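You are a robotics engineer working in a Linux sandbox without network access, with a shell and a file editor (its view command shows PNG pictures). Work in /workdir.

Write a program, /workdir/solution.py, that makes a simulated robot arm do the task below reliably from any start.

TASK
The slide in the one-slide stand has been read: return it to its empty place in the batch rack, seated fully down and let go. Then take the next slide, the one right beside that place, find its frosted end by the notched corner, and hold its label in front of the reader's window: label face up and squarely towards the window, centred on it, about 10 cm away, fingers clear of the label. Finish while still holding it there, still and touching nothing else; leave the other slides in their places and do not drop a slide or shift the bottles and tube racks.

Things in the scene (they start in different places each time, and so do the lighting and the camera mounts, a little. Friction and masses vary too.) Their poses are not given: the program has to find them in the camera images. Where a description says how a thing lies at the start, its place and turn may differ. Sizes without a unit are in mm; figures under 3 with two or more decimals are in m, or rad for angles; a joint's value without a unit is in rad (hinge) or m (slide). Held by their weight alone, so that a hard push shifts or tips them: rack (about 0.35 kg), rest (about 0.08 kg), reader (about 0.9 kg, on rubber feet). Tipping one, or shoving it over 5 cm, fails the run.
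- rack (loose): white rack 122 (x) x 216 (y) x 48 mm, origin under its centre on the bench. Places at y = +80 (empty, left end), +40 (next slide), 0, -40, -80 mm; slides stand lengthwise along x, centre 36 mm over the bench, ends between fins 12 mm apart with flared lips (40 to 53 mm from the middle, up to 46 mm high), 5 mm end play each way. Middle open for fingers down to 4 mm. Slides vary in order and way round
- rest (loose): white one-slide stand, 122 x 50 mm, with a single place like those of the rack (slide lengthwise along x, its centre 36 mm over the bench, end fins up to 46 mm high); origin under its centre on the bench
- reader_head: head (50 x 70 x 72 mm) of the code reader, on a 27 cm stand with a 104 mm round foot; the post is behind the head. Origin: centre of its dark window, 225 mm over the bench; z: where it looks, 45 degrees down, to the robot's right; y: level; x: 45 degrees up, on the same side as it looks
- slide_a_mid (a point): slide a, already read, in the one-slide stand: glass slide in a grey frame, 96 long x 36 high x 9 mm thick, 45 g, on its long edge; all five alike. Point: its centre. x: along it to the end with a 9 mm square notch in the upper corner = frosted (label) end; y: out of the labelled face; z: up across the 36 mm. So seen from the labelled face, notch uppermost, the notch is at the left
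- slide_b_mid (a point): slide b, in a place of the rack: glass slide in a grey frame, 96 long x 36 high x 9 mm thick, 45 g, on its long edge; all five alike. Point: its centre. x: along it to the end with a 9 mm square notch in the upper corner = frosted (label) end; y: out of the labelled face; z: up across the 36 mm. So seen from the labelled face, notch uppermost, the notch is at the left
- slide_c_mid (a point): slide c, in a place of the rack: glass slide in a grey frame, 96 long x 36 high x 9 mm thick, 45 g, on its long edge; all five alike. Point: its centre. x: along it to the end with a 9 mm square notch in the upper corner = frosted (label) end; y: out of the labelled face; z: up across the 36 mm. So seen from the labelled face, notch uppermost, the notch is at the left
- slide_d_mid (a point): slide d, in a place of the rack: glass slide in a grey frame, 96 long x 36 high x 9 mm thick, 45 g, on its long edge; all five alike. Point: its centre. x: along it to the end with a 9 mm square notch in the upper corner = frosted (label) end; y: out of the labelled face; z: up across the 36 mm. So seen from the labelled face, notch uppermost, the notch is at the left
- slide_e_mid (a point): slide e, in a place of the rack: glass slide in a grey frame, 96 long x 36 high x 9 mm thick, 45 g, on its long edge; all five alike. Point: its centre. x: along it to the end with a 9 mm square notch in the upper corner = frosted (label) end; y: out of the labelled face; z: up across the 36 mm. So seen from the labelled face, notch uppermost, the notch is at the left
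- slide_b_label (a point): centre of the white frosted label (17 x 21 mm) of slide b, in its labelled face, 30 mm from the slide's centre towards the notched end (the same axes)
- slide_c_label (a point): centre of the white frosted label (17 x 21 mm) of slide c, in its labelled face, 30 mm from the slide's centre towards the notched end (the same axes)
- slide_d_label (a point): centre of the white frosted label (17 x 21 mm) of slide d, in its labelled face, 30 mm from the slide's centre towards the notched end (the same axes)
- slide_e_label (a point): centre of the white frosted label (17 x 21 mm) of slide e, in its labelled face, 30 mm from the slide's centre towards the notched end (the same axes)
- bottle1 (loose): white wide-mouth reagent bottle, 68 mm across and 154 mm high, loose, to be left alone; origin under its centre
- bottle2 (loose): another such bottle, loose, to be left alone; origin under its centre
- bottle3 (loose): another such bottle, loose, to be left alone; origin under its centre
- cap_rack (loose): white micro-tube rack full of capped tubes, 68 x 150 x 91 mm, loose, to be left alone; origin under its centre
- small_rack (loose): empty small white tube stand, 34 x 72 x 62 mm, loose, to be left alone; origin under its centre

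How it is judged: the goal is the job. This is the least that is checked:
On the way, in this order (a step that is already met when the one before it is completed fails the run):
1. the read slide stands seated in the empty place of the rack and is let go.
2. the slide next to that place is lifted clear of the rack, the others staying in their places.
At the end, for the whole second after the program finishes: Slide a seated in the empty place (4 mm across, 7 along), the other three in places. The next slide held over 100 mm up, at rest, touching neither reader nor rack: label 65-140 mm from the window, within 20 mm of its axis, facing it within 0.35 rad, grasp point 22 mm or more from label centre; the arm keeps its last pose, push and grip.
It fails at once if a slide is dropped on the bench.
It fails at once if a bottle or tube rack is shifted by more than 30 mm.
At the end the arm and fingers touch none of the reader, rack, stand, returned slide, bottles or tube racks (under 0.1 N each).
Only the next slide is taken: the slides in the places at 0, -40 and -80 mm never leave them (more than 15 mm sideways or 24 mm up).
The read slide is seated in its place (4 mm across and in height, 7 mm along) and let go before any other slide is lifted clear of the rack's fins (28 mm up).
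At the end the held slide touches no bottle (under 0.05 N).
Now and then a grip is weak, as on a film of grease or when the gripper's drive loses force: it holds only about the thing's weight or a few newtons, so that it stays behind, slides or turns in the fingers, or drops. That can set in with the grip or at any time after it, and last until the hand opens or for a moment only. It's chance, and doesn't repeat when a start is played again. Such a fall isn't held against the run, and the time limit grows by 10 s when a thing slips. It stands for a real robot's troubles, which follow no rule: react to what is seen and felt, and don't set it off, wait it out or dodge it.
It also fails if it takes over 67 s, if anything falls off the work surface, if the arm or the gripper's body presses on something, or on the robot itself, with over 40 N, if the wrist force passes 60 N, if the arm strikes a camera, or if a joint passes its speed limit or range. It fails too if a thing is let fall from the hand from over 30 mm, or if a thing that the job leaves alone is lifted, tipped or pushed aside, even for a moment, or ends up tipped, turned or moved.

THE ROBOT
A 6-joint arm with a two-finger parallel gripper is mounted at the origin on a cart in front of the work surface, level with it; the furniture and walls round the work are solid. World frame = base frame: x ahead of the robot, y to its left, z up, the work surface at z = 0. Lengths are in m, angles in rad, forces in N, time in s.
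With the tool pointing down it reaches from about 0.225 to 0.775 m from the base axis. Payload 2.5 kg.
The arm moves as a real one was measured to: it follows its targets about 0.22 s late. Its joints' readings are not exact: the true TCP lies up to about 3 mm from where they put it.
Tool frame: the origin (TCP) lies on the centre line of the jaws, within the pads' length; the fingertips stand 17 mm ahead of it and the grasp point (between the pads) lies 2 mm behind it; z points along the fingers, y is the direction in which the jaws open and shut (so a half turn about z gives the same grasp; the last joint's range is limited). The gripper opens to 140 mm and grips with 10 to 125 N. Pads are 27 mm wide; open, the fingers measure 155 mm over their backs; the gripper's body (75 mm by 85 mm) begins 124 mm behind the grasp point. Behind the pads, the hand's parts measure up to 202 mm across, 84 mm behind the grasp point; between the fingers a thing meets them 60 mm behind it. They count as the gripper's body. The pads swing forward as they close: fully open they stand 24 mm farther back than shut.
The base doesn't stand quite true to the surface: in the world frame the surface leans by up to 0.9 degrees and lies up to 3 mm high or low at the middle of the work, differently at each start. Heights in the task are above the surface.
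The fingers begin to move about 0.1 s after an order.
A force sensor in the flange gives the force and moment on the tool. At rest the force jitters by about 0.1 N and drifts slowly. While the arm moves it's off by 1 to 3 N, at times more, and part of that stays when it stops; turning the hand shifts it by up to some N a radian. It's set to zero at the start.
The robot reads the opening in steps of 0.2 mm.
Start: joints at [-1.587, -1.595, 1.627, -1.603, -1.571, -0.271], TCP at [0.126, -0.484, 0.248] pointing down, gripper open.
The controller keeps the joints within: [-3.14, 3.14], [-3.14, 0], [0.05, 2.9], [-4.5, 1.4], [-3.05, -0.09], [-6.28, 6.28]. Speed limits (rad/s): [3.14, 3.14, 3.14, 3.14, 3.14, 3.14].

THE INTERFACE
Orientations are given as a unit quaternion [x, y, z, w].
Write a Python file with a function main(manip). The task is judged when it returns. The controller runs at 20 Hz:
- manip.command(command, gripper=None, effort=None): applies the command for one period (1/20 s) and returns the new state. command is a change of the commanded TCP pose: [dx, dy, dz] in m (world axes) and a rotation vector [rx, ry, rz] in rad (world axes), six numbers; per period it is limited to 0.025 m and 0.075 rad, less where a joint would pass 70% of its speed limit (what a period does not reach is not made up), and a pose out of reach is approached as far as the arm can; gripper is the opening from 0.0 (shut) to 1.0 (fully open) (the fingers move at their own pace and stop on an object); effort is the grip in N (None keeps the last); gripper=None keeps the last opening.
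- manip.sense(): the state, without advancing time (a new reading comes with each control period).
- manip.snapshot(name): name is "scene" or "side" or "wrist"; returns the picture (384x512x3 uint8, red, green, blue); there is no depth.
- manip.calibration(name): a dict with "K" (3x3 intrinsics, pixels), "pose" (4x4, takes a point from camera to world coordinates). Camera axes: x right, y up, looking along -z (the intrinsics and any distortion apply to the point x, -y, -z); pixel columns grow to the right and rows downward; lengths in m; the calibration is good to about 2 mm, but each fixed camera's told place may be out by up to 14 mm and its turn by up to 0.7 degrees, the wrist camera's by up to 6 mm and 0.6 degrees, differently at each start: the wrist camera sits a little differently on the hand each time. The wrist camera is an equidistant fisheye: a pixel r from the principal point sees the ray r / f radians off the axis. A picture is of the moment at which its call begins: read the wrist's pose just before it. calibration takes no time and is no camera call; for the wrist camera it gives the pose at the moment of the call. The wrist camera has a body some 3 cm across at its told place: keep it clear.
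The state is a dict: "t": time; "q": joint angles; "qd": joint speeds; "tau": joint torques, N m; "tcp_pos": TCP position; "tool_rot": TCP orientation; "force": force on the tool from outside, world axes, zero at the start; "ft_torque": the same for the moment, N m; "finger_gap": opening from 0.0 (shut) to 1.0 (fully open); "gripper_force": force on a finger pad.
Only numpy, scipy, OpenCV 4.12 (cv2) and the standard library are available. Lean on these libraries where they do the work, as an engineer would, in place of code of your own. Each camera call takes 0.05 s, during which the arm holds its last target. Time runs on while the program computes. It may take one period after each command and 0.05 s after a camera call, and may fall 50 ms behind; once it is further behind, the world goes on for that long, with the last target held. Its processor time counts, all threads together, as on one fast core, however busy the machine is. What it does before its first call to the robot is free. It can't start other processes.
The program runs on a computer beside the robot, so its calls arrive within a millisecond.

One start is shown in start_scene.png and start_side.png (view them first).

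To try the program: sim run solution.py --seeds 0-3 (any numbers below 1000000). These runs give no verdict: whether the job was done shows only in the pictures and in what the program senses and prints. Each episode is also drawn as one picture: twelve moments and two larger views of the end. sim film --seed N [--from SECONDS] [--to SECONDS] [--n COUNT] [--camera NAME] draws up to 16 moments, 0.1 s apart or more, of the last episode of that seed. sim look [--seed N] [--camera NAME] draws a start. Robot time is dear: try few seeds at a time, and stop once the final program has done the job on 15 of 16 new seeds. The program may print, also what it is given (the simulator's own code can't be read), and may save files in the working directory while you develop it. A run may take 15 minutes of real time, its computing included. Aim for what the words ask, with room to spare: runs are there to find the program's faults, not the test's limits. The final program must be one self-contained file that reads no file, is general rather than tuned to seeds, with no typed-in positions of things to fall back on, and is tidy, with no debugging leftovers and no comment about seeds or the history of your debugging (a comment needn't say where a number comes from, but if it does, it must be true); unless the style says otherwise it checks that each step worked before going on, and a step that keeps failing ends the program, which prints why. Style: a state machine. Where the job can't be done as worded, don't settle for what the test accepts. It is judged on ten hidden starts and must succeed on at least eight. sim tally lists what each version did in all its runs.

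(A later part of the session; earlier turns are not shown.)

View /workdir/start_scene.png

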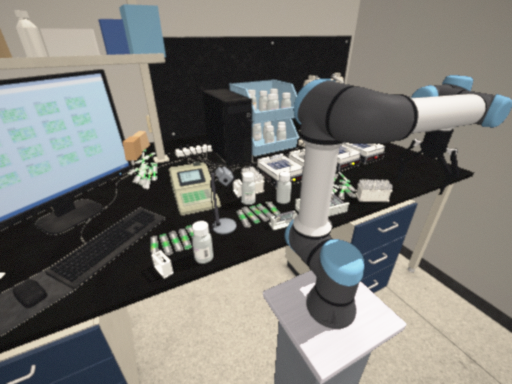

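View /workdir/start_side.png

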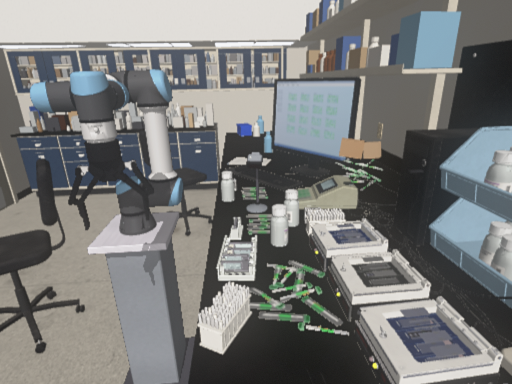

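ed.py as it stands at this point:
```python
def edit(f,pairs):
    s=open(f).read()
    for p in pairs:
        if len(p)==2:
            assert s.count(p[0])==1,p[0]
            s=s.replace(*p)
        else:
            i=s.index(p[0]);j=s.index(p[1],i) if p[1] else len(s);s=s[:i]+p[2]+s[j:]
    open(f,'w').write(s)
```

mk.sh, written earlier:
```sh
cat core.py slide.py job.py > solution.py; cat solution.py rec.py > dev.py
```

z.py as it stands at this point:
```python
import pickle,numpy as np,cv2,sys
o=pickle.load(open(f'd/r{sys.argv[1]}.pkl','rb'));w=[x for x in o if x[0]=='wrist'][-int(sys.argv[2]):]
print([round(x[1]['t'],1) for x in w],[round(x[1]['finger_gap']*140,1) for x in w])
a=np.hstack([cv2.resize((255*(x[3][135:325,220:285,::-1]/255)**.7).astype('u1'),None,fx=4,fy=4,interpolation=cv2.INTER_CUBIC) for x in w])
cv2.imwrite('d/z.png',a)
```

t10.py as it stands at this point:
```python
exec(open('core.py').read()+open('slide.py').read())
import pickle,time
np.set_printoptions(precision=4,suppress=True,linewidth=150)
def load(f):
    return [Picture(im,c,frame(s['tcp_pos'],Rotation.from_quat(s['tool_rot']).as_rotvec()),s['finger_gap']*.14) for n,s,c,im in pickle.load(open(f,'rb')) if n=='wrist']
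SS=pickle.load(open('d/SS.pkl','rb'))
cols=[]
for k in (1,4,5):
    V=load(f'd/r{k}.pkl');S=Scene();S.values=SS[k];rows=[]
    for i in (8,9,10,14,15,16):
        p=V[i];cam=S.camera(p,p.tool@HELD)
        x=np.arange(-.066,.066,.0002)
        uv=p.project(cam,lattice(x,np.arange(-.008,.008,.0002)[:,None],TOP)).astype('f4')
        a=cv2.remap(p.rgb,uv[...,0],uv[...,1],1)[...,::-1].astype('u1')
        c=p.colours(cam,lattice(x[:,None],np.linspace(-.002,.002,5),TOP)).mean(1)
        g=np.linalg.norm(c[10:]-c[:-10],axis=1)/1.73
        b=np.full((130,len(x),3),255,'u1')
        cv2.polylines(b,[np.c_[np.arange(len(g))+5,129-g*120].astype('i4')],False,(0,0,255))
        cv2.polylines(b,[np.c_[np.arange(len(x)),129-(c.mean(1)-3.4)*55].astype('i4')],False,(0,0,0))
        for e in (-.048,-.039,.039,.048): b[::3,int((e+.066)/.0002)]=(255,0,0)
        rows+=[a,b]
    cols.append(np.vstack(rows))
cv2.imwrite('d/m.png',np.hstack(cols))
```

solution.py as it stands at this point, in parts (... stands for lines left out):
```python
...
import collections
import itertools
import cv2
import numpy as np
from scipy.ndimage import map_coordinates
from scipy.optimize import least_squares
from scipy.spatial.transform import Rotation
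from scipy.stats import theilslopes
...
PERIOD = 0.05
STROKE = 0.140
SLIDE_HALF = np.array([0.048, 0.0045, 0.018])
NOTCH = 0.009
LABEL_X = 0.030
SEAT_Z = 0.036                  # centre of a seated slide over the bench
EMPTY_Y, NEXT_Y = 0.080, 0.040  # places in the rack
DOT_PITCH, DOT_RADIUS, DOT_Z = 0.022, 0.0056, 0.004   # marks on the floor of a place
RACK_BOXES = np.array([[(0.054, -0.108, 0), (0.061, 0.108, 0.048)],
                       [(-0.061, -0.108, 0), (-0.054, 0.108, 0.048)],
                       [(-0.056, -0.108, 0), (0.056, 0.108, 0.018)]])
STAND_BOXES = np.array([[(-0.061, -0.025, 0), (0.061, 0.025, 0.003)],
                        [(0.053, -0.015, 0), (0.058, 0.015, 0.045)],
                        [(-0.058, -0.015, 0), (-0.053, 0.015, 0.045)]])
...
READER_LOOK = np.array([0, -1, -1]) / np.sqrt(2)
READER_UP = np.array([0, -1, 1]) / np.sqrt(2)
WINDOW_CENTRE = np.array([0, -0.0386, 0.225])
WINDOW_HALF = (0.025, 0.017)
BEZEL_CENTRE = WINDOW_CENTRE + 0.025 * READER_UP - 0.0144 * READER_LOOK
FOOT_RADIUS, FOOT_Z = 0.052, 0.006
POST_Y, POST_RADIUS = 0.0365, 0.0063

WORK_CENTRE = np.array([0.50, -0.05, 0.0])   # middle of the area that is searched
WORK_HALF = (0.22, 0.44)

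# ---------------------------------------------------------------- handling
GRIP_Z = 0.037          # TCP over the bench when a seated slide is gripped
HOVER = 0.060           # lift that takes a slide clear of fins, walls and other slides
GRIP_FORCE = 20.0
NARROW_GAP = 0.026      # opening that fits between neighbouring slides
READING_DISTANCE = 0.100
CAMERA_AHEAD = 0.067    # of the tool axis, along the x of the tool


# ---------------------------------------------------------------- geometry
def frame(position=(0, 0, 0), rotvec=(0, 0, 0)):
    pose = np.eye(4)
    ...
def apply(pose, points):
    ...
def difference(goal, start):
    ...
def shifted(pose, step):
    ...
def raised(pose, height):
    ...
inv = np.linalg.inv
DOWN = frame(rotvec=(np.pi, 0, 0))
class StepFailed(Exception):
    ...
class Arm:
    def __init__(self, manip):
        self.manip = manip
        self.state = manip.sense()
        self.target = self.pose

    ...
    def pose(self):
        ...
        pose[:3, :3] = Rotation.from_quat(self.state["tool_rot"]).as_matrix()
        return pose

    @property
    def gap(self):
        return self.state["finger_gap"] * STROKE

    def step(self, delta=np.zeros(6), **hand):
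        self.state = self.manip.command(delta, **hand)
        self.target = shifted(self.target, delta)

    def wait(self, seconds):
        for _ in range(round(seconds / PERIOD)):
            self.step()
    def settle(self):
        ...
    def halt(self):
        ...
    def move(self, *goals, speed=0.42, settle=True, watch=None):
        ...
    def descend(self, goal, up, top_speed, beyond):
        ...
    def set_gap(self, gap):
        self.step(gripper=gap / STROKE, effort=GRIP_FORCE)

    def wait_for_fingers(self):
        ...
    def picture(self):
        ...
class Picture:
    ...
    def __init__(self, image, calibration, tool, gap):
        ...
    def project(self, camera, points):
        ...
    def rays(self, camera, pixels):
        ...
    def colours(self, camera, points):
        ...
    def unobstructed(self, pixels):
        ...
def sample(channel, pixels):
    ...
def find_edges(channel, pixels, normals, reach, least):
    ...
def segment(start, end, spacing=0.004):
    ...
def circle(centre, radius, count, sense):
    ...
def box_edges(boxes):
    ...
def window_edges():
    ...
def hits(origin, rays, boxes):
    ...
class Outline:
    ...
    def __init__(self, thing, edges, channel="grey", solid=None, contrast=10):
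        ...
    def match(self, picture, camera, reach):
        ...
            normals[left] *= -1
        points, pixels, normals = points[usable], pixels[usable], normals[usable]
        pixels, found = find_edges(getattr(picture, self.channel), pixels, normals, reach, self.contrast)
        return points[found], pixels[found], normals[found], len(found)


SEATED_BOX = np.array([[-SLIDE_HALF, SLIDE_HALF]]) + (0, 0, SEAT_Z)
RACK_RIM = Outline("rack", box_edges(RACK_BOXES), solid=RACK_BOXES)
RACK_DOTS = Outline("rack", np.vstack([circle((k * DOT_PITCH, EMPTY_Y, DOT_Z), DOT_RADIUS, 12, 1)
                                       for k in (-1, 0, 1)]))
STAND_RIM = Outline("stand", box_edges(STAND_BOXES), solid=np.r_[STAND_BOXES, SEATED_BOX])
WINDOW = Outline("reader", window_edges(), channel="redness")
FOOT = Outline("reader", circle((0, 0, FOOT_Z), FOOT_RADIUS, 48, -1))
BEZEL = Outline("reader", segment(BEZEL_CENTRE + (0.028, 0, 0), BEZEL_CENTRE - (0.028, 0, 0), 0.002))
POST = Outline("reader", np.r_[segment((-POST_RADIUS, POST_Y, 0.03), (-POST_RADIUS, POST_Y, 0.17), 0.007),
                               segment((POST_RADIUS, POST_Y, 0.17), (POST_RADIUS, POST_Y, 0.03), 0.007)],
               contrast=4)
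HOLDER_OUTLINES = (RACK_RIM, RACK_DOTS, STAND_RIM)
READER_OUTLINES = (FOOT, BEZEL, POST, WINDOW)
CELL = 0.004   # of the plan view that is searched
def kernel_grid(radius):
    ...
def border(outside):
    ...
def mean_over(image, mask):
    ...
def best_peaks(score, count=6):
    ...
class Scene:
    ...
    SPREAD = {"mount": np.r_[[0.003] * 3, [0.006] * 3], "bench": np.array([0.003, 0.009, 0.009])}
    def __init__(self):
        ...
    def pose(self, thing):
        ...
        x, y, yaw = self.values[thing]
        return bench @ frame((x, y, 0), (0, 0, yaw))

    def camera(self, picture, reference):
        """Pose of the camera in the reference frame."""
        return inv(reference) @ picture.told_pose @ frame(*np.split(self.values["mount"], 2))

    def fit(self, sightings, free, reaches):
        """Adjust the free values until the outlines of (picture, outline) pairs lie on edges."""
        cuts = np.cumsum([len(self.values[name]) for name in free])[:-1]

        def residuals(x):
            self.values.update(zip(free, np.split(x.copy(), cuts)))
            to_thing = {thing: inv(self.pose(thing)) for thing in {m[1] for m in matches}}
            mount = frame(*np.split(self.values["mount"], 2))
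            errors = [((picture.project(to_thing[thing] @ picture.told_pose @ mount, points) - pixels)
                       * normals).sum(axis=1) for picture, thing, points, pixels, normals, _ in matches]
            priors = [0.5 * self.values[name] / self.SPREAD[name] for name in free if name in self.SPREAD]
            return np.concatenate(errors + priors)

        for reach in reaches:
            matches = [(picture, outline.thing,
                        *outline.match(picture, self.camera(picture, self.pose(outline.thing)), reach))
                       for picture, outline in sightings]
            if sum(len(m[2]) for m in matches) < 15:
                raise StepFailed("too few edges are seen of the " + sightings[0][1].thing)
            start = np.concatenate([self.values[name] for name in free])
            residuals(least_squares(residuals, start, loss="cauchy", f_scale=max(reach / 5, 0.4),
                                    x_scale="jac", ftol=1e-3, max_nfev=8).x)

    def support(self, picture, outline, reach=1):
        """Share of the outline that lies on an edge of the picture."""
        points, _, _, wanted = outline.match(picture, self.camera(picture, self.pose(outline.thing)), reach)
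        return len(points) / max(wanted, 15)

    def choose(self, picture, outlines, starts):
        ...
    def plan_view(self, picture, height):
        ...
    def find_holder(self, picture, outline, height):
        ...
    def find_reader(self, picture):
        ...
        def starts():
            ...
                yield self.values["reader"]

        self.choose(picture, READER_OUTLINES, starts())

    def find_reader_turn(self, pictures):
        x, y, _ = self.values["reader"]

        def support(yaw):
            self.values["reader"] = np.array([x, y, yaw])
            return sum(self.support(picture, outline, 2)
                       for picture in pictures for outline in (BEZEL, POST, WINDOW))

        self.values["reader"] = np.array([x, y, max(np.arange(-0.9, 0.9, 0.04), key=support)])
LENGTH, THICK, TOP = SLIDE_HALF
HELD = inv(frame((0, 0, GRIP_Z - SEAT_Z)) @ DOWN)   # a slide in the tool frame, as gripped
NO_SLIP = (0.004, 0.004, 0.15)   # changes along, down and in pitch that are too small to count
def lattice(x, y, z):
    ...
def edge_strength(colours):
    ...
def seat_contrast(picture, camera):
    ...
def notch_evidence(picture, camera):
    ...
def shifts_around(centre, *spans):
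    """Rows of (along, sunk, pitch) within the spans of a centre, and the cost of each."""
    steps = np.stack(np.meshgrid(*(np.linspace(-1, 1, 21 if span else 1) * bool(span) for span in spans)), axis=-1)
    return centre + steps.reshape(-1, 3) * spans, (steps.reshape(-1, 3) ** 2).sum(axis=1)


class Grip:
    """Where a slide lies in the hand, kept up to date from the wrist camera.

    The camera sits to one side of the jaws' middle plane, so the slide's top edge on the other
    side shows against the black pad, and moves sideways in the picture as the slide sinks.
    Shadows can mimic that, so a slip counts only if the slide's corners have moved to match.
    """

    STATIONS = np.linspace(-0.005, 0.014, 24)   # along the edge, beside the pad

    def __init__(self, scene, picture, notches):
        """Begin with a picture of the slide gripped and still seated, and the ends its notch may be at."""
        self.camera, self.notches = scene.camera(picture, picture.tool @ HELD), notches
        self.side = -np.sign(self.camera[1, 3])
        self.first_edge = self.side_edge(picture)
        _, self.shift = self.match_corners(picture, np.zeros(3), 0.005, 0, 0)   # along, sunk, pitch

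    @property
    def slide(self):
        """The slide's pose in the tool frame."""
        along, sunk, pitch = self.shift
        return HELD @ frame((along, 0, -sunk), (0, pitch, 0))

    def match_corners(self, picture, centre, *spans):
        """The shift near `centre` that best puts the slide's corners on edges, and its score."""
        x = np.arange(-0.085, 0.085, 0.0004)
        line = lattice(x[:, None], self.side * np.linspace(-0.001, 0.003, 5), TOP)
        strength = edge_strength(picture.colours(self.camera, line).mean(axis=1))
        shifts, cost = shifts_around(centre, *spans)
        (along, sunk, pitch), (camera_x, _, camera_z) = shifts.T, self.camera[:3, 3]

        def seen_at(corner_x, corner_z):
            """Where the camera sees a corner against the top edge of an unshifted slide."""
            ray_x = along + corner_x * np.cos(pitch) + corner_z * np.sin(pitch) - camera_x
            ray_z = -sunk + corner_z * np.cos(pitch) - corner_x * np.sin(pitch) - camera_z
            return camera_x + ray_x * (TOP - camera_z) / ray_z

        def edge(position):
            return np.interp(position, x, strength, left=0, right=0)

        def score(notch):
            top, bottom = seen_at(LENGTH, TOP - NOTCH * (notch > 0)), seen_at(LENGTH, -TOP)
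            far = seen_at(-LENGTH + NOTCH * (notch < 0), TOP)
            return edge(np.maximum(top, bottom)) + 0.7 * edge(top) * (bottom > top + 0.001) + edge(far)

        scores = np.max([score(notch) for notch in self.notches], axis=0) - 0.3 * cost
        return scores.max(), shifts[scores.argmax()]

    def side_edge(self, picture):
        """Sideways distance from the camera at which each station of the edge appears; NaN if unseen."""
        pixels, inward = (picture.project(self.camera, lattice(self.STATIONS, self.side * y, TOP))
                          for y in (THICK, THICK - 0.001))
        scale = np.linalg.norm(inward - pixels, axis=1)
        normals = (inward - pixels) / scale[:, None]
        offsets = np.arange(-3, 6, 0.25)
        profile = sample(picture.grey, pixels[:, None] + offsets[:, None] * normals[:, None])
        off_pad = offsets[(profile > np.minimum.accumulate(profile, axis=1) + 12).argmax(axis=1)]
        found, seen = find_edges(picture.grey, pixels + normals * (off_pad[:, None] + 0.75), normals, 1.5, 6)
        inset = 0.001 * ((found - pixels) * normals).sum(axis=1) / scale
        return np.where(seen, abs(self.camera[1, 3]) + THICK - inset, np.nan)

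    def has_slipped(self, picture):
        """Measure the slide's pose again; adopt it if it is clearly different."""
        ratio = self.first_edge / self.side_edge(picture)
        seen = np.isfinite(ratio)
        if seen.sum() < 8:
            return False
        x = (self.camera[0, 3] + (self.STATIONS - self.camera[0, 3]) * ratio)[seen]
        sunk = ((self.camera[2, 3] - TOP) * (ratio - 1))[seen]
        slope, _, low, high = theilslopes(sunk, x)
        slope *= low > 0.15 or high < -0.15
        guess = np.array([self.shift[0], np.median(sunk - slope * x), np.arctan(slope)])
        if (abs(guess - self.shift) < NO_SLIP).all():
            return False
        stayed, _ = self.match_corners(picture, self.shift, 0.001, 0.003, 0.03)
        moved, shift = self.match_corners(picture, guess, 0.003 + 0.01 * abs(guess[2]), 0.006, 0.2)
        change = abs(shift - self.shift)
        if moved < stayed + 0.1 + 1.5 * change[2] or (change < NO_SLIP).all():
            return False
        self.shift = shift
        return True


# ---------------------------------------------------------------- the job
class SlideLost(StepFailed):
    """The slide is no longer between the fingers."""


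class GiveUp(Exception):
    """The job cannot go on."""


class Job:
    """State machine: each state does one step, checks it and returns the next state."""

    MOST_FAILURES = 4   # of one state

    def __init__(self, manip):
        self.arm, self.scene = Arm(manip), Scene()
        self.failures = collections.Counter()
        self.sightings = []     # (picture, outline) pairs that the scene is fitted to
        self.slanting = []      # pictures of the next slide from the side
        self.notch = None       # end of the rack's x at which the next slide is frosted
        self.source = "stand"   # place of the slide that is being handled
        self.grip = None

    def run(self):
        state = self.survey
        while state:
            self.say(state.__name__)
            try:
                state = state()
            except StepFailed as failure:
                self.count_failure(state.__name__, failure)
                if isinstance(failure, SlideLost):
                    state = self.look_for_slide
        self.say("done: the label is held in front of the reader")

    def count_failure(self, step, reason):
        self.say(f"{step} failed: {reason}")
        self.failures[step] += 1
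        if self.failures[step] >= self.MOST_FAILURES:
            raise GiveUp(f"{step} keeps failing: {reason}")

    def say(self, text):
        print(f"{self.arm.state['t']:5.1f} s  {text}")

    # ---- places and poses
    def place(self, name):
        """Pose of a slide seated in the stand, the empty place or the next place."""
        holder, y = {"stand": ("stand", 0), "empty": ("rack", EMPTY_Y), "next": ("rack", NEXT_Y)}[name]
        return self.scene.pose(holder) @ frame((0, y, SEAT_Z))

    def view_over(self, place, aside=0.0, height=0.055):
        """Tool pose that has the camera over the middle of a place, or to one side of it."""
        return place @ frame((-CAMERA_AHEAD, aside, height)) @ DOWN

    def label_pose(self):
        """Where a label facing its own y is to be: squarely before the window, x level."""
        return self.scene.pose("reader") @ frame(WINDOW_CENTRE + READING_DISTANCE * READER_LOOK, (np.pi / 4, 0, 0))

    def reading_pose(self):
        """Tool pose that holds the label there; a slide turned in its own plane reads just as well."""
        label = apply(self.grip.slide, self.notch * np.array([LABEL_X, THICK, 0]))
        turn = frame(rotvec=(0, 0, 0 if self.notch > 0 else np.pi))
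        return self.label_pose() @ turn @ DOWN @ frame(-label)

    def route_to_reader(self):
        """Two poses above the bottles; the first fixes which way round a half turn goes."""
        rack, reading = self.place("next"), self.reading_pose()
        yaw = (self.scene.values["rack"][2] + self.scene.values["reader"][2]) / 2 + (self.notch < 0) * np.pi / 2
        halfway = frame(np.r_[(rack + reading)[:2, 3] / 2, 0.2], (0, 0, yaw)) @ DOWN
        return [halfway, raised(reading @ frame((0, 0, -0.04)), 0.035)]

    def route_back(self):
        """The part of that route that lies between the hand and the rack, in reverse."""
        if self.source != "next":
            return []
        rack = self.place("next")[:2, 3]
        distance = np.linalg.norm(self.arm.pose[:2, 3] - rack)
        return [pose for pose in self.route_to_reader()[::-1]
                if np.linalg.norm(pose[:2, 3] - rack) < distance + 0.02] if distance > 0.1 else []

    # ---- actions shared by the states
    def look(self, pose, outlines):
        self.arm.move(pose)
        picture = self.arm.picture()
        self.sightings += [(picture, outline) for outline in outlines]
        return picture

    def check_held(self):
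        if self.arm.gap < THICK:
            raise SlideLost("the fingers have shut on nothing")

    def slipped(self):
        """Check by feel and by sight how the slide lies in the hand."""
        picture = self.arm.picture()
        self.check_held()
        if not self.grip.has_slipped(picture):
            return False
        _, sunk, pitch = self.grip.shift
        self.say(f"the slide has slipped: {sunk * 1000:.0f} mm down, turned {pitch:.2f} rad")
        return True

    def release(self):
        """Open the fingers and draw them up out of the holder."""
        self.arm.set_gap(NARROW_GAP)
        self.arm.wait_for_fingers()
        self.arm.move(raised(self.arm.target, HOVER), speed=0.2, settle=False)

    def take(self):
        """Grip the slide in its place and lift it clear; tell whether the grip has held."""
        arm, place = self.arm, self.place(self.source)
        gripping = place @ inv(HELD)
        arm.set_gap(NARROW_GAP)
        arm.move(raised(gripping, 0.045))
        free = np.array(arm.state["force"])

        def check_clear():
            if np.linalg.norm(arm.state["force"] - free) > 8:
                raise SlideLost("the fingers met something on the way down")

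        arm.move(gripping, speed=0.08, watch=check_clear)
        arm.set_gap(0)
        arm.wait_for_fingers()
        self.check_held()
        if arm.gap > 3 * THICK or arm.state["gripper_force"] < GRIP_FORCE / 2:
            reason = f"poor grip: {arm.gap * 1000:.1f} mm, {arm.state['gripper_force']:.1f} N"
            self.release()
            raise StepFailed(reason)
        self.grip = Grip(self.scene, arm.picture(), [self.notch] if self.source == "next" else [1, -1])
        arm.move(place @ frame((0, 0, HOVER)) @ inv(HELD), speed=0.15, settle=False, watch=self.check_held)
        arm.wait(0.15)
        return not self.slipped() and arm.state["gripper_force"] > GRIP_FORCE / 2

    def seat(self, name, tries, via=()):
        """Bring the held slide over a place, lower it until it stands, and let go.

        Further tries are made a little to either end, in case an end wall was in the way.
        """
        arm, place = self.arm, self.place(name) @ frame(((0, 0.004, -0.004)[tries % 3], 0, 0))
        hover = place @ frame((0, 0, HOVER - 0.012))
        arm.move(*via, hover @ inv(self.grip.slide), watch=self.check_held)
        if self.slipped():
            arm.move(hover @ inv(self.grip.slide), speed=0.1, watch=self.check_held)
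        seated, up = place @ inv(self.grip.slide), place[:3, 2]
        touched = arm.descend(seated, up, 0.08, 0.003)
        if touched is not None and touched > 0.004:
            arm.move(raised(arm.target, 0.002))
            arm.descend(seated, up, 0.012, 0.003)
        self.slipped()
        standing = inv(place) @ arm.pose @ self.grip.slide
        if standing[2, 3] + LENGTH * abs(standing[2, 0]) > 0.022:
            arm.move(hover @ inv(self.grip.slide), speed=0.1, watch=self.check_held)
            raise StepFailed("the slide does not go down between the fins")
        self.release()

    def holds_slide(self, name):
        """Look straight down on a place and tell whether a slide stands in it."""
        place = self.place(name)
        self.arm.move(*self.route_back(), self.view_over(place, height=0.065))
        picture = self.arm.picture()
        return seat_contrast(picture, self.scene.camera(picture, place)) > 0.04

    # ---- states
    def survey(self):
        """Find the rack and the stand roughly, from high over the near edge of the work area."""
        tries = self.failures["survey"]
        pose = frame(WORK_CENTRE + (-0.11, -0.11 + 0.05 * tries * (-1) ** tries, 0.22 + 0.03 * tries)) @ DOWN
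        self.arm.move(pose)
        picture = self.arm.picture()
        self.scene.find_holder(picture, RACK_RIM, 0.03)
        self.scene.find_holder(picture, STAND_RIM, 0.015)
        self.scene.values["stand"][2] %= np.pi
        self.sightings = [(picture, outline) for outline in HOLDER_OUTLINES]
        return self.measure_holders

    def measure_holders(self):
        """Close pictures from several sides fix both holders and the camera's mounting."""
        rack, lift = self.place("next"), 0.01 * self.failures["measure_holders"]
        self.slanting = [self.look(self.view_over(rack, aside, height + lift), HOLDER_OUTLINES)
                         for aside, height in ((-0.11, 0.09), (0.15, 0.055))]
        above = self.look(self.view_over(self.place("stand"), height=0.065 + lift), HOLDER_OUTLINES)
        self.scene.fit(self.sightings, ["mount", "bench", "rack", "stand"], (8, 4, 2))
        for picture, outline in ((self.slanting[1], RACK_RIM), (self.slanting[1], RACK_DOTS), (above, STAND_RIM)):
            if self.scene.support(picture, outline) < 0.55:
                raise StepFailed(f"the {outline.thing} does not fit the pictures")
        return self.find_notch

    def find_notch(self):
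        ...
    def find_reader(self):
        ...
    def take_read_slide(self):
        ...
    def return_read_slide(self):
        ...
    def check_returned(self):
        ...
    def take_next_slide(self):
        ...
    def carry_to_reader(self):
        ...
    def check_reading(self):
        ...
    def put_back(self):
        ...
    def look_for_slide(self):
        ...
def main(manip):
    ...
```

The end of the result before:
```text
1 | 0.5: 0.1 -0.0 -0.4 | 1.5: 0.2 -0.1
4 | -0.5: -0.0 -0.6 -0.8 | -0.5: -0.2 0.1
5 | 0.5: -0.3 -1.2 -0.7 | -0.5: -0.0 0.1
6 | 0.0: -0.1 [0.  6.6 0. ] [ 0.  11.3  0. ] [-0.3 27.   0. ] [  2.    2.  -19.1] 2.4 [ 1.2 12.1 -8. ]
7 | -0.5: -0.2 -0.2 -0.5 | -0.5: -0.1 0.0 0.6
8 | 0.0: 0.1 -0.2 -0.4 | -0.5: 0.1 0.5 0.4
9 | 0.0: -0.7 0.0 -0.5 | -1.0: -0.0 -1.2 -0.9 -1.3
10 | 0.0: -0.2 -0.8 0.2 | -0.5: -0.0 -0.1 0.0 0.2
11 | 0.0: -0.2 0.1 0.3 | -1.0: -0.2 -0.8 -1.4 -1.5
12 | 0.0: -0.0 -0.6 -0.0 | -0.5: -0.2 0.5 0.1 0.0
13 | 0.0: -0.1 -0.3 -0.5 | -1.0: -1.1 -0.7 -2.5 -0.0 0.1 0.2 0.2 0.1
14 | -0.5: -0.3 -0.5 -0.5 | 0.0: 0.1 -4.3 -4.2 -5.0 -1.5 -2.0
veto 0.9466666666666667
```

```bash
cd /workdir; sim run dev.py --seeds 10-17 | grep -vE ' s  [a-z_]+$|drawn|printed' | cut -c1-330
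```

```text
seed 10: ran (31.77 s, 2.08 s of it while the program computed)
  peaks (forces smoothed over 0.04 s; joint_speed as a share of its limit): {'wrist_N': 10.88, 'joint_speed': 0.56}
      8.5 s  notch at the near end (step -0.37, frosting -0.51)
     30.3 s  done: the label is held in front of the reader
    {'mount': array([ 0.0036,  0.0033,  0.0041,  0.0036, -0.0023, -0.0114]), 'bench': array([0.0033, 0.0082, 0.0096]), 'rack': array([ 0.4583, -0.2756,  0.0284]), 'stand': array([ 0.4281, -0.0654,  1.5854]), 'reader': array([0.5334, 0.2085, 0.1856])}
    along -0.001 final support [0.64, 0.73, 0.3, 0.8]
    label in window frame [ 0.0026 -0.0984 -0.0016] normal [-0.0141  0.9999  0.0001]
    grip force [21.4 21.4 21.5]
    record 18
seed 11: ran (28.73 s, 3.43 s of it while the program computed)
  peaks (forces smoothed over 0.04 s; joint_speed as a share of its limit): {'wrist_N': 1.65, 'joint_speed': 0.43}
      9.6 s  measure_holders failed: the stand does not fit the pictures
     15.4 s  measure_holders failed: the stand does not fit the pictures
     21.3 s  measure_holders failed: the stand does not fit the pictures
     27.2 s  measure_holders failed: the stand does not fit the pictures
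    {'mount': array([ 0.0062, -0.0231,  0.1129, -0.0004,  0.0105, -0.0052]), 'bench': array([0.1114, 0.0006, 0.0007]), 'rack': array([ 0.4292, -0.288 , -0.1878]), 'stand': array([ 0.4166, -0.032 ,  1.3734])}
    stopped: measure_holders keeps failing: the stand does not fit the pictures
    grip force None
    record 15
seed 12: ran (30.08 s, 2.13 s of it while the program computed)
  peaks (forces smoothed over 0.04 s; joint_speed as a share of its limit): {'wrist_N': 12.32, 'joint_speed': 0.51}
      8.3 s  notch at the far end (step 0.92, frosting 0.57)
     28.6 s  done: the label is held in front of the reader
    {'mount': array([-0.0001,  0.0001, -0.0034,  0.0041, -0.0035, -0.006 ]), 'bench': array([ 0.0029, -0.0058, -0.0108]), 'rack': array([ 0.4493, -0.2607, -0.1269]), 'stand': array([ 0.43  , -0.068 ,  1.3655]), 'reader': array([0.5177, 0.1232, 0.0091])}
    along -0.0005 final support [0.83, 1.0, 0.1, 1.0]
    label in window frame [-0.0013 -0.1     0.0001] normal [ 0.0125  0.9999 -0.    ]
    grip force [21.4 21.4 21.5]
    record 16
seed 13: ran (30.28 s, 2.28 s of it while the program computed)
  peaks (forces smoothed over 0.04 s; joint_speed as a share of its limit): {'wrist_N': 9.91, 'joint_speed': 0.55}
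      8.6 s  notch at the far end (step 0.11, frosting 0.29)
     28.8 s  done: the label is held in front of the reader
    {'mount': array([-0.0021,  0.0027, -0.002 , -0.0023,  0.0065, -0.0051]), 'bench': array([0.0019, 0.0061, 0.0079]), 'rack': array([ 0.459 , -0.2782, -0.159 ]), 'stand': array([ 0.436 , -0.0522,  1.3582]), 'reader': array([0.5873, 0.1561, 0.2307])}
    along -0.0015 final support [0.67, 1.0, 0.05, 1.0]
    label in window frame [-0.0013 -0.1     0.0001] normal [ 0.0129  0.9999 -0.    ]
    grip force [21.5 21.5 21.5]
    record 17
seed 14: ran (31.9 s, 1.9 s of it while the program computed)
  peaks (forces smoothed over 0.04 s; joint_speed as a share of its limit): {'wrist_N': 11.63, 'joint_speed': 0.55}
      8.5 s  notch at the near end (step -1.10, frosting -0.29)
     30.4 s  done: the label is held in front of the reader
    {'mount': array([-0.0014,  0.0039, -0.0006,  0.0021, -0.0013, -0.0074]), 'bench': array([ 0.0011, -0.0015, -0.0079]), 'rack': array([ 0.4425, -0.2773, -0.0793]), 'stand': array([ 0.4354, -0.0428,  1.6351]), 'reader': array([ 0.5708,  0.1543, -0.197 ])}
    along 0.001 final support [0.67, 0.87, 0.4, 0.93]
    label in window frame [ 0.0017 -0.0989 -0.0011] normal [-0.0102  0.9999 -0.    ]
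    grip force [21.5 21.5 21.5]
    record 19
seed 15: ran (36.74 s, 1.64 s of it while the program computed)
  peaks (forces smoothed over 0.04 s; joint_speed as a share of its limit): {'wrist_N': 8.58, 'joint_speed': 0.56}
      8.0 s  notch at the near end (step -0.73, frosting -0.53)
     25.9 s  take_next_slide failed: the fingers have shut on nothing
     35.2 s  done: the label is held in front of the reader
    {'mount': array([ 0.0052,  0.0003, -0.0032,  0.0117, -0.0017, -0.0067]), 'bench': array([-0.0018,  0.0139, -0.0051]), 'rack': array([ 0.4807, -0.2623, -0.1809]), 'stand': array([ 0.4324, -0.0699,  1.4928]), 'reader': array([0.5537, 0.2132, 0.1859])}
    along 0.0 final support [0.8, 0.8, 0.3, 0.67]
    label in window frame [ 0.0005 -0.0996 -0.0004] normal [-0.0056  1.     -0.    ]
    grip force [ 1.  21.4 21.5]
    record 22
seed 16: ran (29.92 s, 1.93 s of it while the program computed)
  peaks (forces smoothed over 0.04 s; joint_speed as a share of its limit): {'wrist_N': 10.02, 'joint_speed': 0.54}
      8.2 s  notch at the far end (step 0.87, frosting 0.36)
     28.4 s  done: the label is held in front of the reader
    {'mount': array([ 0.0017,  0.0044, -0.0021,  0.0063,  0.0048, -0.0051]), 'bench': array([ 0.0045, -0.0032,  0.0005]), 'rack': array([ 0.4322, -0.2977,  0.0027]), 'stand': array([ 0.4209, -0.0383,  1.3896]), 'reader': array([ 0.5203,  0.1624, -0.2775])}
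    along 0.001 final support [0.77, 1.0, 0.15, 1.0]
    label in window frame [-0.0009 -0.1     0.0001] normal [ 0.0091  1.     -0.0001]
    grip force [21.5 21.5 21.5]
    record 21
seed 17: ran (31.31 s, 1.61 s of it while the program computed)
  peaks (forces smoothed over 0.04 s; joint_speed as a share of its limit): {'wrist_N': 9.15, 'joint_speed': 0.54}
      8.3 s  notch at the near end (step -0.96, frosting -0.44)
     29.8 s  done: the label is held in front of the reader
    {'mount': array([ 0.0016, -0.0013, -0.0045,  0.003 ,  0.0054, -0.0003]), 'bench': array([ 0.0018,  0.0151, -0.0033]), 'rack': array([ 0.4511, -0.26  ,  0.0341]), 'stand': array([ 0.4361, -0.0283,  1.7406]), 'reader': array([ 0.5483,  0.168 , -0.0686])}
    along -0.002 final support [0.38, 0.93, 0.11, 0.93]
    label in window frame [ 0.0012 -0.0994 -0.0005] normal [-0.0112  0.9999  0.    ]
    grip force [21.5 21.5 21.5]
    record 20
8 run
```

```bash
cd /workdir; cat > t17.py <<'E'
import sys
exec(open('solution.py').read());exec(open('t10.py').read().split('SS=')[0].split('\n',1)[1])
V=load(f'd/r{sys.argv[1]}.pkl');S=Scene()
S.find_holder(V[0],RACK_RIM,.03);S.find_holder(V[0],STAND_RIM,.015);S.values['stand'][2]%=np.pi;print(S.values)
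def draw(p):
    im=cv2.resize(p.rgb[...,::-1].astype('u1'),None,fx=2,fy=2)
    for o in HOLDER_OUTLINES:
        c=S.camera(p,S.pose(o.thing));P,px,_,_=o.match(p,c,8)
        for q in p.project(c,P): cv2.circle(im,tuple(int(x) for x in q*2+1),1,(0,0,255),-1)
        for q in px: cv2.circle(im,tuple(int(x) for x in q*2+1),1,(255,0,0),-1)
    return im[:560]
I=[draw(p) for p in V[:4]];cv2.imwrite('d/m.png',np.vstack([np.hstack(I[:2]),np.hstack(I[2:])]))
s=[(p,o) for p in V[:4] for o in HOLDER_OUTLINES]
for r in (8,4,2): S.fit(s,['mount','bench','rack','stand'],(r,));print(S.values,[round(S.support(*x),2) for x in s])
E
OPENBLAS_NUM_THREADS=1 python3 t17.py 15
```

View /workdir/d/m.png

```text
{'mount': array([0., 0., 0., 0., 0., 0.]), 'bench': array([0., 0., 0.]), 'rack': array([ 0.4295, -0.2862, -0.1821]), 'stand': array([ 0.4156, -0.032 ,  1.3805])}
{'mount': array([ 0.0062,  0.0021,  0.0025, -0.0041,  0.0128, -0.0046]), 'bench': array([-0.002 , -0.0039,  0.0001]), 'rack': array([ 0.4297, -0.2874, -0.1871]), 'stand': array([ 0.4168, -0.0312,  1.3758])} [0.97, 1.0, 0.98, 0.98, 1.0, 0.9, 0.65, 0.94, 0.99, 0.44, 0.0, 0.11]
{'mount': array([ 0.0068,  0.002 ,  0.0023, -0.0048,  0.0133, -0.0049]), 'bench': array([-0.0017,  0.0013,  0.0029]), 'rack': array([ 0.4291, -0.2877, -0.1879]), 'stand': array([ 0.4166, -0.0318,  1.3734])} [0.95, 1.0, 0.97, 0.98, 1.0, 0.94, 0.74, 0.97, 0.99, 0.44, 0.0, 0.12]
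{'mount': array([ 0.0072,  0.002 ,  0.0025, -0.0051,  0.0145, -0.0046]), 'bench': array([-0.0011,  0.0026,  0.0018]), 'rack': array([ 0.4291, -0.2877, -0.1879]), 'stand': array([ 0.4165, -0.032 ,  1.3731])} [0.96, 1.0, 0.97, 0.98, 1.0, 0.91, 0.73, 1.0, 0.97, 0.44, 0.0, 0.11]
```

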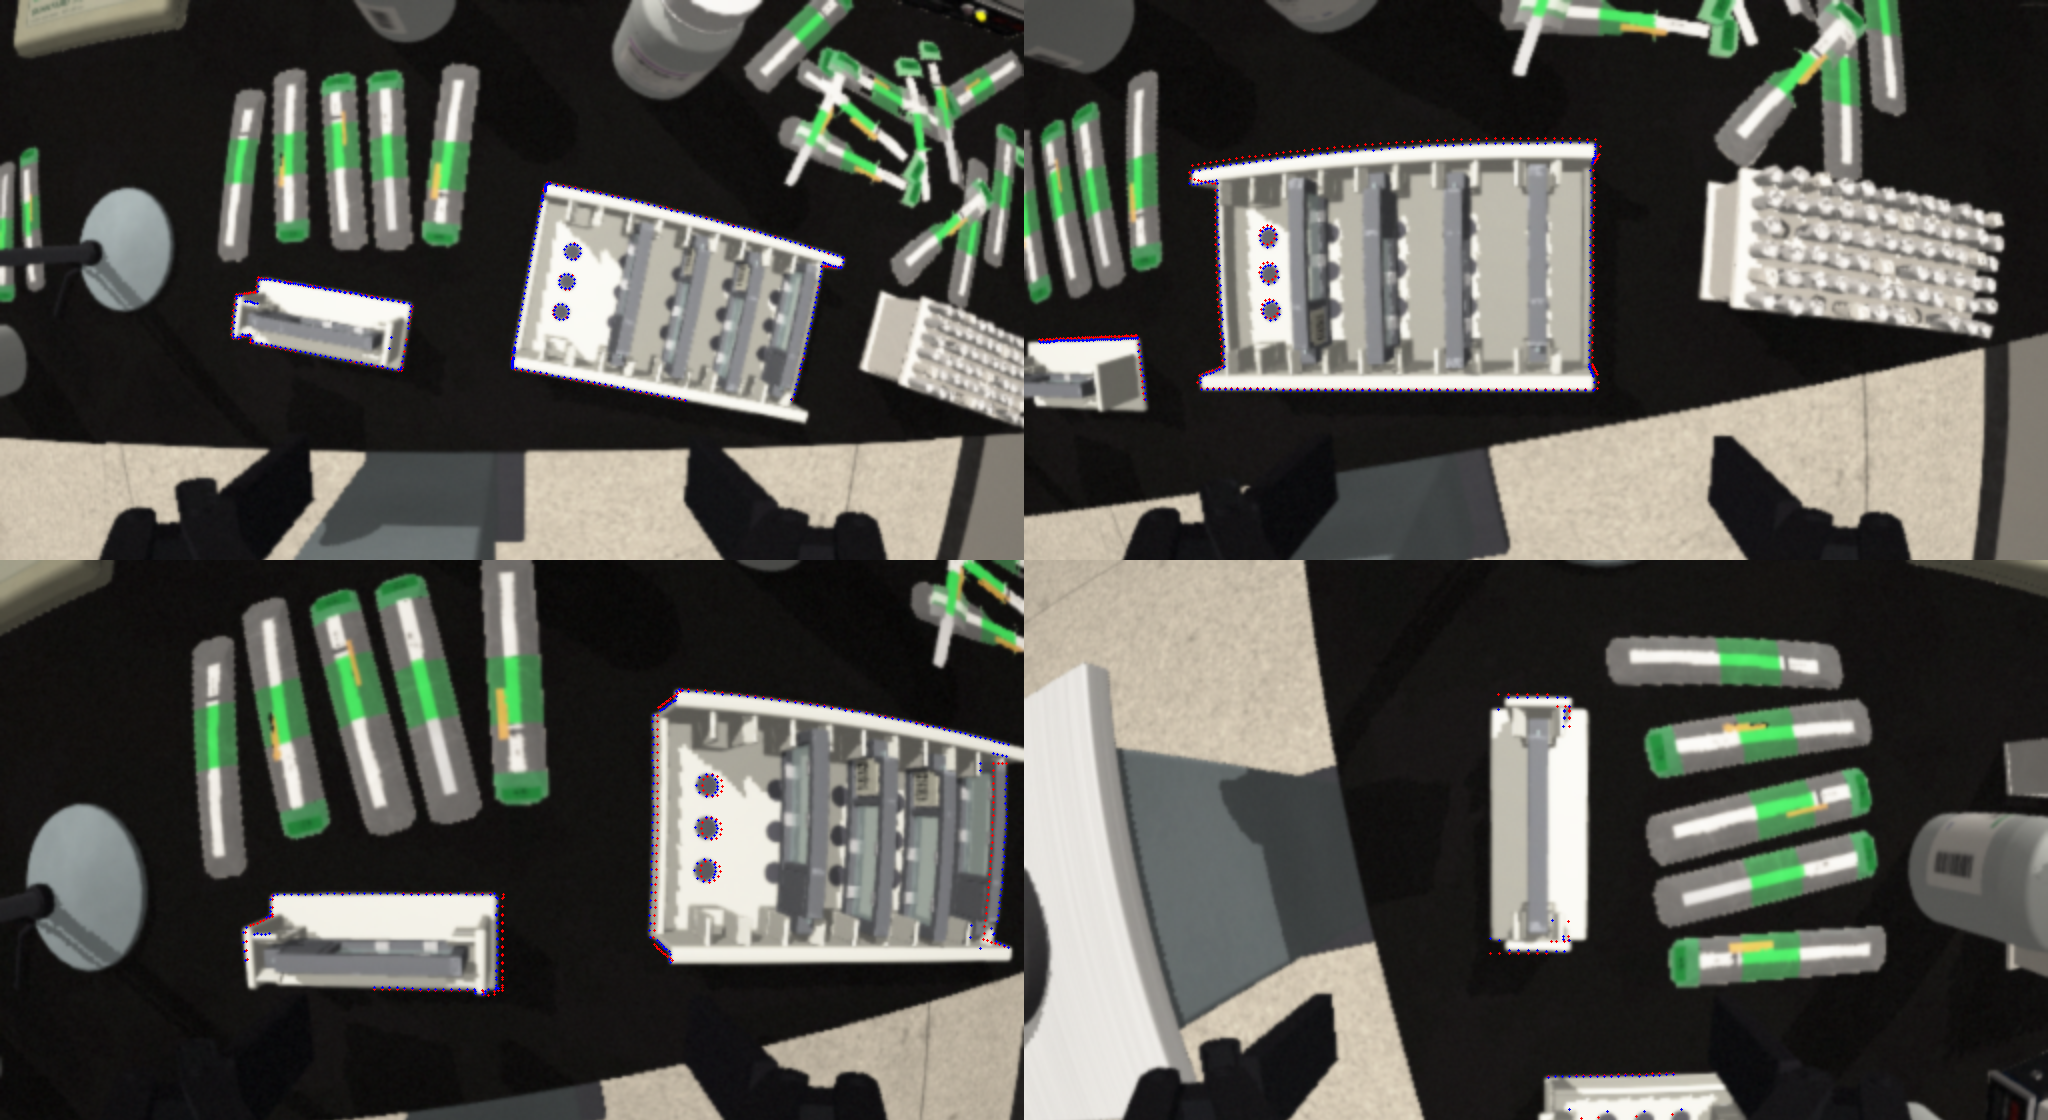

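```bash
cd /workdir; python3 - <<'E'
from ed import edit
edit('core.py',[("    def fit(self","    def support",'''    def match(self, sightings, reach):
        return [(picture, outline.thing, *outline.match(picture, self.camera(picture, self.pose(outline.thing)), reach))
                for picture, outline in sightings]

    def solve(self, matches, free, tolerance):
        """Adjust the free values so that the matched model points fall on their edges."""
        if sum(len(match[2]) for match in matches) < 15:
            raise StepFailed(f"too few edges of the {matches[0][1]} are seen")
        cuts = np.cumsum([len(self.values[name]) for name in free])[:-1]
        spread = np.concatenate([self.SPREAD.get(name, [np.inf] * 3) for name in free])

        def residuals(x):
            self.values.update(zip(free, np.split(x.copy(), cuts)))
            to_thing = {thing: inv(self.pose(thing)) for thing in {match[1] for match in matches}}
            mount = frame(*np.split(self.values["mount"], 2))
            errors = [((picture.project(to_thing[thing] @ picture.told_pose @ mount, points) - pixels)
                       * normals).sum(axis=1) for picture, thing, points, pixels, normals, _ in matches]
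            return np.concatenate(errors + [0.5 * x / spread])

        start = np.concatenate([self.values[name] for name in free])
        residuals(least_squares(residuals, start, bounds=(-4 * spread, 4 * spread), loss="cauchy",
                                f_scale=tolerance, x_scale="jac", ftol=1e-3, max_nfev=10).x)

    def fit(self, sightings, free, reaches):
        """Fit (picture, outline) pairs, looking for the edges ever closer to the outlines."""
        for reach in reaches:
            self.solve(self.match(sightings, reach), free, max(reach / 5, 0.4))

    def calibrate(self, sightings, turned):
        """Fit the holders and the mounting, given one more sighting made with the hand turned.

        The mounting error puts that outline well off its edges, so it is matched on its own first.
        """
        free, thing = ["mount", "bench", "rack", "stand"], turned[1].thing
        self.fit(sightings, free, (8, 4))
        matches, before = self.match(sightings, 2), self.values[thing]
        self.fit([turned], [thing], (24, 12, 6, 3))
        matches += self.match([turned], 2)
        self.values[thing] = before
        self.solve(matches, free, 8)
        self.fit(sightings + [turned], free, (4, 2))

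'''),
("box_edges(RACK_BOXES), solid=RACK_BOXES)","box_edges(RACK_BOXES),\n                   solid=np.vstack([RACK_BOXES] + [SEATED_BOX + (0, y, 0) for y in (NEXT_Y, 0, -NEXT_Y, -EMPTY_Y)]))")])
edit('job.py',[("    def survey(self):","        for picture, outline in ((self.sl",'''    def survey(self):
        """Find the rack and the stand roughly, from high over the near edge of the work area."""
        tries = self.failures["survey"] + self.failures["measure_holders"]
        self.scene, self.sightings = Scene(), []
        aside = 0.03 * tries * (-1) ** tries
        picture = self.look(frame(WORK_CENTRE + (-0.11, aside - 0.11, 0.22 + 0.02 * tries)) @ DOWN, HOLDER_OUTLINES)
        self.scene.find_holder(picture, RACK_RIM, 0.03)
        self.scene.find_holder(picture, STAND_RIM, 0.015)
        self.scene.values["stand"][2] %= np.pi
        return self.measure_holders

    def measure_holders(self):
        """Close pictures from several sides fix both holders and the camera's mounting."""
        self.slanting = [self.look(self.view_over(self.place("next"), aside, height), HOLDER_OUTLINES)
                         for aside, height in ((-0.11, 0.09), (0.15, 0.055))]
        above = self.look(self.view_over(self.place("stand"), height=0.065), ())
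        self.scene.calibrate(self.sightings, (above, STAND_RIM))
        self.sightings += [(above, STAND_RIM), (above, RACK_RIM)]
'''),
("                    state = self.look_for_slide\n","                    state = self.look_for_slide\n                elif state == self.measure_holders:\n                    state = self.survey\n"),
('''            raise SlideLost("the fingers have shut on nothing")
''','''            raise SlideLost("the fingers have shut on nothing")
        if self.arm.state["gripper_force"] < GRIP_FORCE / 2:
            self.arm.effort = FIRM_FORCE
''')])
edit('core.py',[("GRIP_FORCE = 20.0\n","GRIP_FORCE = 20.0\nFIRM_FORCE = 80.0       # ordered when the grip is felt to fade\n"),
("        self.target = self.pose\n","        self.target, self.effort = self.pose, GRIP_FORCE\n"),
("""    def step(self, delta=np.zeros(6), **hand):
        self.state = self.manip.command(delta, **hand)""","""    def step(self, delta=np.zeros(6), gripper=None):
        self.state = self.manip.command(delta, gripper=gripper, effort=self.effort)"""),
("        self.step(gripper=gap / STROKE, effort=GRIP_FORCE)","        self.effort = GRIP_FORCE\n        self.step(gripper=gap / STROKE)")])
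E
sh mk.sh; cat > t18.py <<'E'
import sys
exec(open('solution.py').read());exec(open('t10.py').read().split('SS=')[0].split('\n',1)[1])
rng=np.random.default_rng(int(sys.argv[1]))
for k in map(int,sys.argv[2:]):
  for trial in range(2):
    V=load(f'd/r{k}.pkl');S=Scene()
    E=frame(rng.uniform(-.004,.004,3),rng.uniform(-.005,.005,3)) if trial else np.eye(4)
    for p in V: p.told_pose=p.told_pose@E
    t=time.process_time()
    S.find_holder(V[0],RACK_RIM,.03);S.find_holder(V[0],STAND_RIM,.015);S.values['stand'][2]%=np.pi
    S.calibrate([(p,o) for p in V[:3] for o in HOLDER_OUTLINES],(V[3],STAND_RIM))
    print(k,S.values['mount']*1000,S.values['rack'],S.values['stand'],[round(S.support(*x),2) for x in ((V[2],RACK_RIM),(V[2],RACK_DOTS),(V[3],STAND_RIM))],round(time.process_time()-t,1))
E
export OPENBLAS_NUM_THREADS=1; (python3 t18.py 1 15 16 17 18 >d/a &  python3 t18.py 2 19 20 21 22 > d/b & python3 t18.py 3 11 12 13 14 >d/c; wait); cat d/a d/b d/c
python3 - <<'E'
import pickle,numpy as np
for s in pickle.load(open('d/l22.pkl','rb')):
    if 24.7<s['t']<26.2: print(round(s['t'],2),round(s['gripper_force'],1),round(s['finger_gap']*140,1),s['tcp_pos'].round(3))
E
```

```text
15 [-0.7677  4.8603  3.5875  4.4059  8.6821 -4.8564] [ 0.4362 -0.2827 -0.1867] [ 0.4234 -0.0269  1.3731] [0.82, 1.0, 0.98] 5.2
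15 [-0.8464  1.1578  6.9875 -0.0588 10.5646 -4.1097] [ 0.4362 -0.2827 -0.1867] [ 0.4234 -0.0269  1.3731] [0.82, 1.0, 0.98] 5.0
16 [-0.467   0.2186 -2.9737  3.6892 -4.8849 -6.5025] [ 0.4494 -0.2609 -0.1268] [ 0.4301 -0.0681  1.3651] [0.8, 0.94, 0.98] 6.5
16 [-3.076   0.4513 -1.0549  8.4348 -7.3894 -6.879 ] [ 0.4494 -0.2609 -0.1268] [ 0.4301 -0.0681  1.3651] [0.8, 0.94, 0.98] 6.7
17 [-2.6058  2.6917 -1.2604 -2.8544  5.2963 -5.6313] [ 0.459  -0.2782 -0.1594] [ 0.436  -0.0521  1.3579] [0.8, 0.97, 0.97] 6.2
17 [-1.2476  0.6361 -0.8514 -2.4107  8.9608 -4.6553] [ 0.459  -0.2782 -0.1594] [ 0.436  -0.0521  1.3579] [0.8, 0.97, 0.97] 7.1
18 [  2.9266   4.0984   0.9616   3.6737  -4.6635 -11.8772] [ 0.4584 -0.2758  0.0282] [ 0.4281 -0.0655  1.5854] [0.79, 1.0, 0.94] 7.0
18 [  5.3269   5.7808  -0.1049   5.8586  -4.5277 -16.6944] [ 0.4584 -0.2758  0.0282] [ 0.4281 -0.0655  1.5854] [0.79, 1.0, 0.95] 6.9
19 [-2.5215  3.8122 -0.3591  2.0164 -4.946  -8.4917] [ 0.4425 -0.2775 -0.0796] [ 0.4354 -0.0428  1.6349] [0.79, 1.0, 0.99] 6.1
19 [ -0.6057   5.1103  -1.3367   6.0906  -5.9531 -10.7913] [ 0.4425 -0.2775 -0.0796] [ 0.4354 -0.0428  1.6349] [0.79, 1.0, 0.99] 6.4
20 [ 0.6692 -1.4077 -4.503   3.0927  2.2679 -1.1887] [ 0.4511 -0.2601  0.0339] [ 0.4361 -0.0283  1.7404] [0.8, 1.0, 0.98] 7.3
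20 [ 3.1484  1.8637 -1.3804  1.5502  1.6077  2.29  ] [ 0.4511 -0.2602  0.0339] [ 0.4361 -0.0283  1.7404] [0.8, 1.0, 0.98] 6.4
21 [ 1.3938  4.2301 -1.0867  6.2967  3.4977 -5.6634] [ 0.4323 -0.2979  0.0026] [ 0.421  -0.0383  1.3894] [0.79, 1.0, 1.0] 6.7
21 [ 1.9552  3.0285 -1.2093  4.9813 -1.1414 -7.473 ] [ 0.4323 -0.2979  0.0026] [ 0.421  -0.0383  1.3894] [0.79, 1.0, 1.0] 7.5
22 [ 4.9024 -0.1369 -0.5626 11.1077 -2.8389 -7.0042] [ 0.4806 -0.2624 -0.1809] [ 0.4324 -0.0699  1.4924] [0.83, 1.0, 0.98] 6.8
22 [ 5.776   2.4382  0.2234 11.0288 -6.7556 -9.7374] [ 0.4806 -0.2624 -0.1809] [ 0.4324 -0.0699  1.4924] [0.83, 1.0, 0.98] 6.9
11 [ -0.2276  -0.866   -0.1213   5.8451  -0.1408 -14.2777] [ 0.4546 -0.2874  0.0147] [ 0.4339 -0.0193  1.7783] [0.78, 0.94, 0.99] 6.3
11 [  3.0579   0.9231  -1.1072   5.0237   3.8316 -13.6509] [ 0.4546 -0.2874  0.0146] [ 0.4339 -0.0193  1.7783] [0.78, 0.94, 0.99] 5.1
12 [ -2.0837   1.4475  -1.7641   6.773   -1.6272 -11.3875] [ 0.4707 -0.2553 -0.0432] [ 0.4351 -0.0355  1.4646] [0.78, 1.0, 0.97] 5.4
12 [ -1.9072   3.3815   0.0276  10.6566  -0.5032 -11.5537] [ 0.4707 -0.2553 -0.0432] [ 0.4351 -0.0355  1.4646] [0.78, 1.0, 0.97] 5.3
13 [ 2.7907  2.4145 -0.8738  5.333   5.7857 -1.7147] [ 0.4349 -0.3008 -0.0367] [ 0.4166 -0.0833  1.4771] [0.76, 1.0, 0.99] 5.7
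13 [ 3.348   1.3912 -1.3182  0.7867  7.9376 -3.2178] [ 0.4349 -0.3008 -0.0367] [ 0.4166 -0.0833  1.4771] [0.76, 1.0, 0.99] 5.5
14 [-2.4256  2.7371 -0.6414 -4.0836  2.499  -7.4512] [ 0.4691 -0.2673 -0.1827] [ 0.4346 -0.0767  1.3364] [0.78, 1.0, 0.98] 6.6
14 [-3.9997  4.8021  1.4246 -8.8307  4.5051 -5.5926] [ 0.4691 -0.2673 -0.1828] [ 0.4346 -0.0767  1.3364] [0.78, 1.0, 0.98] 6.5
24.74 0.0 26.0 [ 0.488 -0.223  0.034]
24.79 0.0 26.0 [ 0.488 -0.223  0.034]
24.84 0.0 26.0 [ 0.488 -0.223  0.033]
24.89 0.0 26.0 [ 0.488 -0.223  0.033]
24.94 0.0 26.0 [ 0.488 -0.223  0.033]
24.99 0.0 26.0 [ 0.488 -0.223  0.033]
25.04 0.0 26.0 [ 0.488 -0.223  0.033]
25.09 0.0 26.0 [ 0.488 -0.223  0.033]
25.14 0.0 16.1 [ 0.488 -0.223  0.033]
25.19 21.6 8.2 [ 0.488 -0.224  0.033]
25.24 21.7 8.2 [ 0.488 -0.223  0.033]
25.29 21.8 8.2 [ 0.488 -0.223  0.033]
25.39 21.8 8.2 [ 0.488 -0.223  0.033]
25.44 8.1 8.7 [ 0.488 -0.223  0.033]
25.49 2.0 9.0 [ 0.488 -0.223  0.033]
25.54 1.5 9.0 [ 0.488 -0.223  0.034]
25.59 1.4 9.0 [ 0.488 -0.223  0.036]
25.64 1.3 9.0 [ 0.488 -0.223  0.038]
25.69 1.2 9.0 [ 0.488 -0.224  0.042]
25.74 1.1 9.0 [ 0.488 -0.224  0.047]
25.79 1.0 9.0 [ 0.488 -0.224  0.053]
25.84 1.2 9.0 [ 0.488 -0.224  0.059]
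25.89 1.4 8.8 [ 0.488 -0.224  0.065]
25.94 0.0 2.0 [ 0.488 -0.224  0.071]
25.99 0.0 0.0 [ 0.488 -0.224  0.076]
26.04 0.0 0.0 [ 0.488 -0.224  0.08 ]
26.09 0.0 0.0 [ 0.488 -0.224  0.081]
26.14 0.0 9.9 [ 0.488 -0.224  0.08 ]
26.19 0.0 22.3 [ 0.488 -0.224  0.08 ]
```

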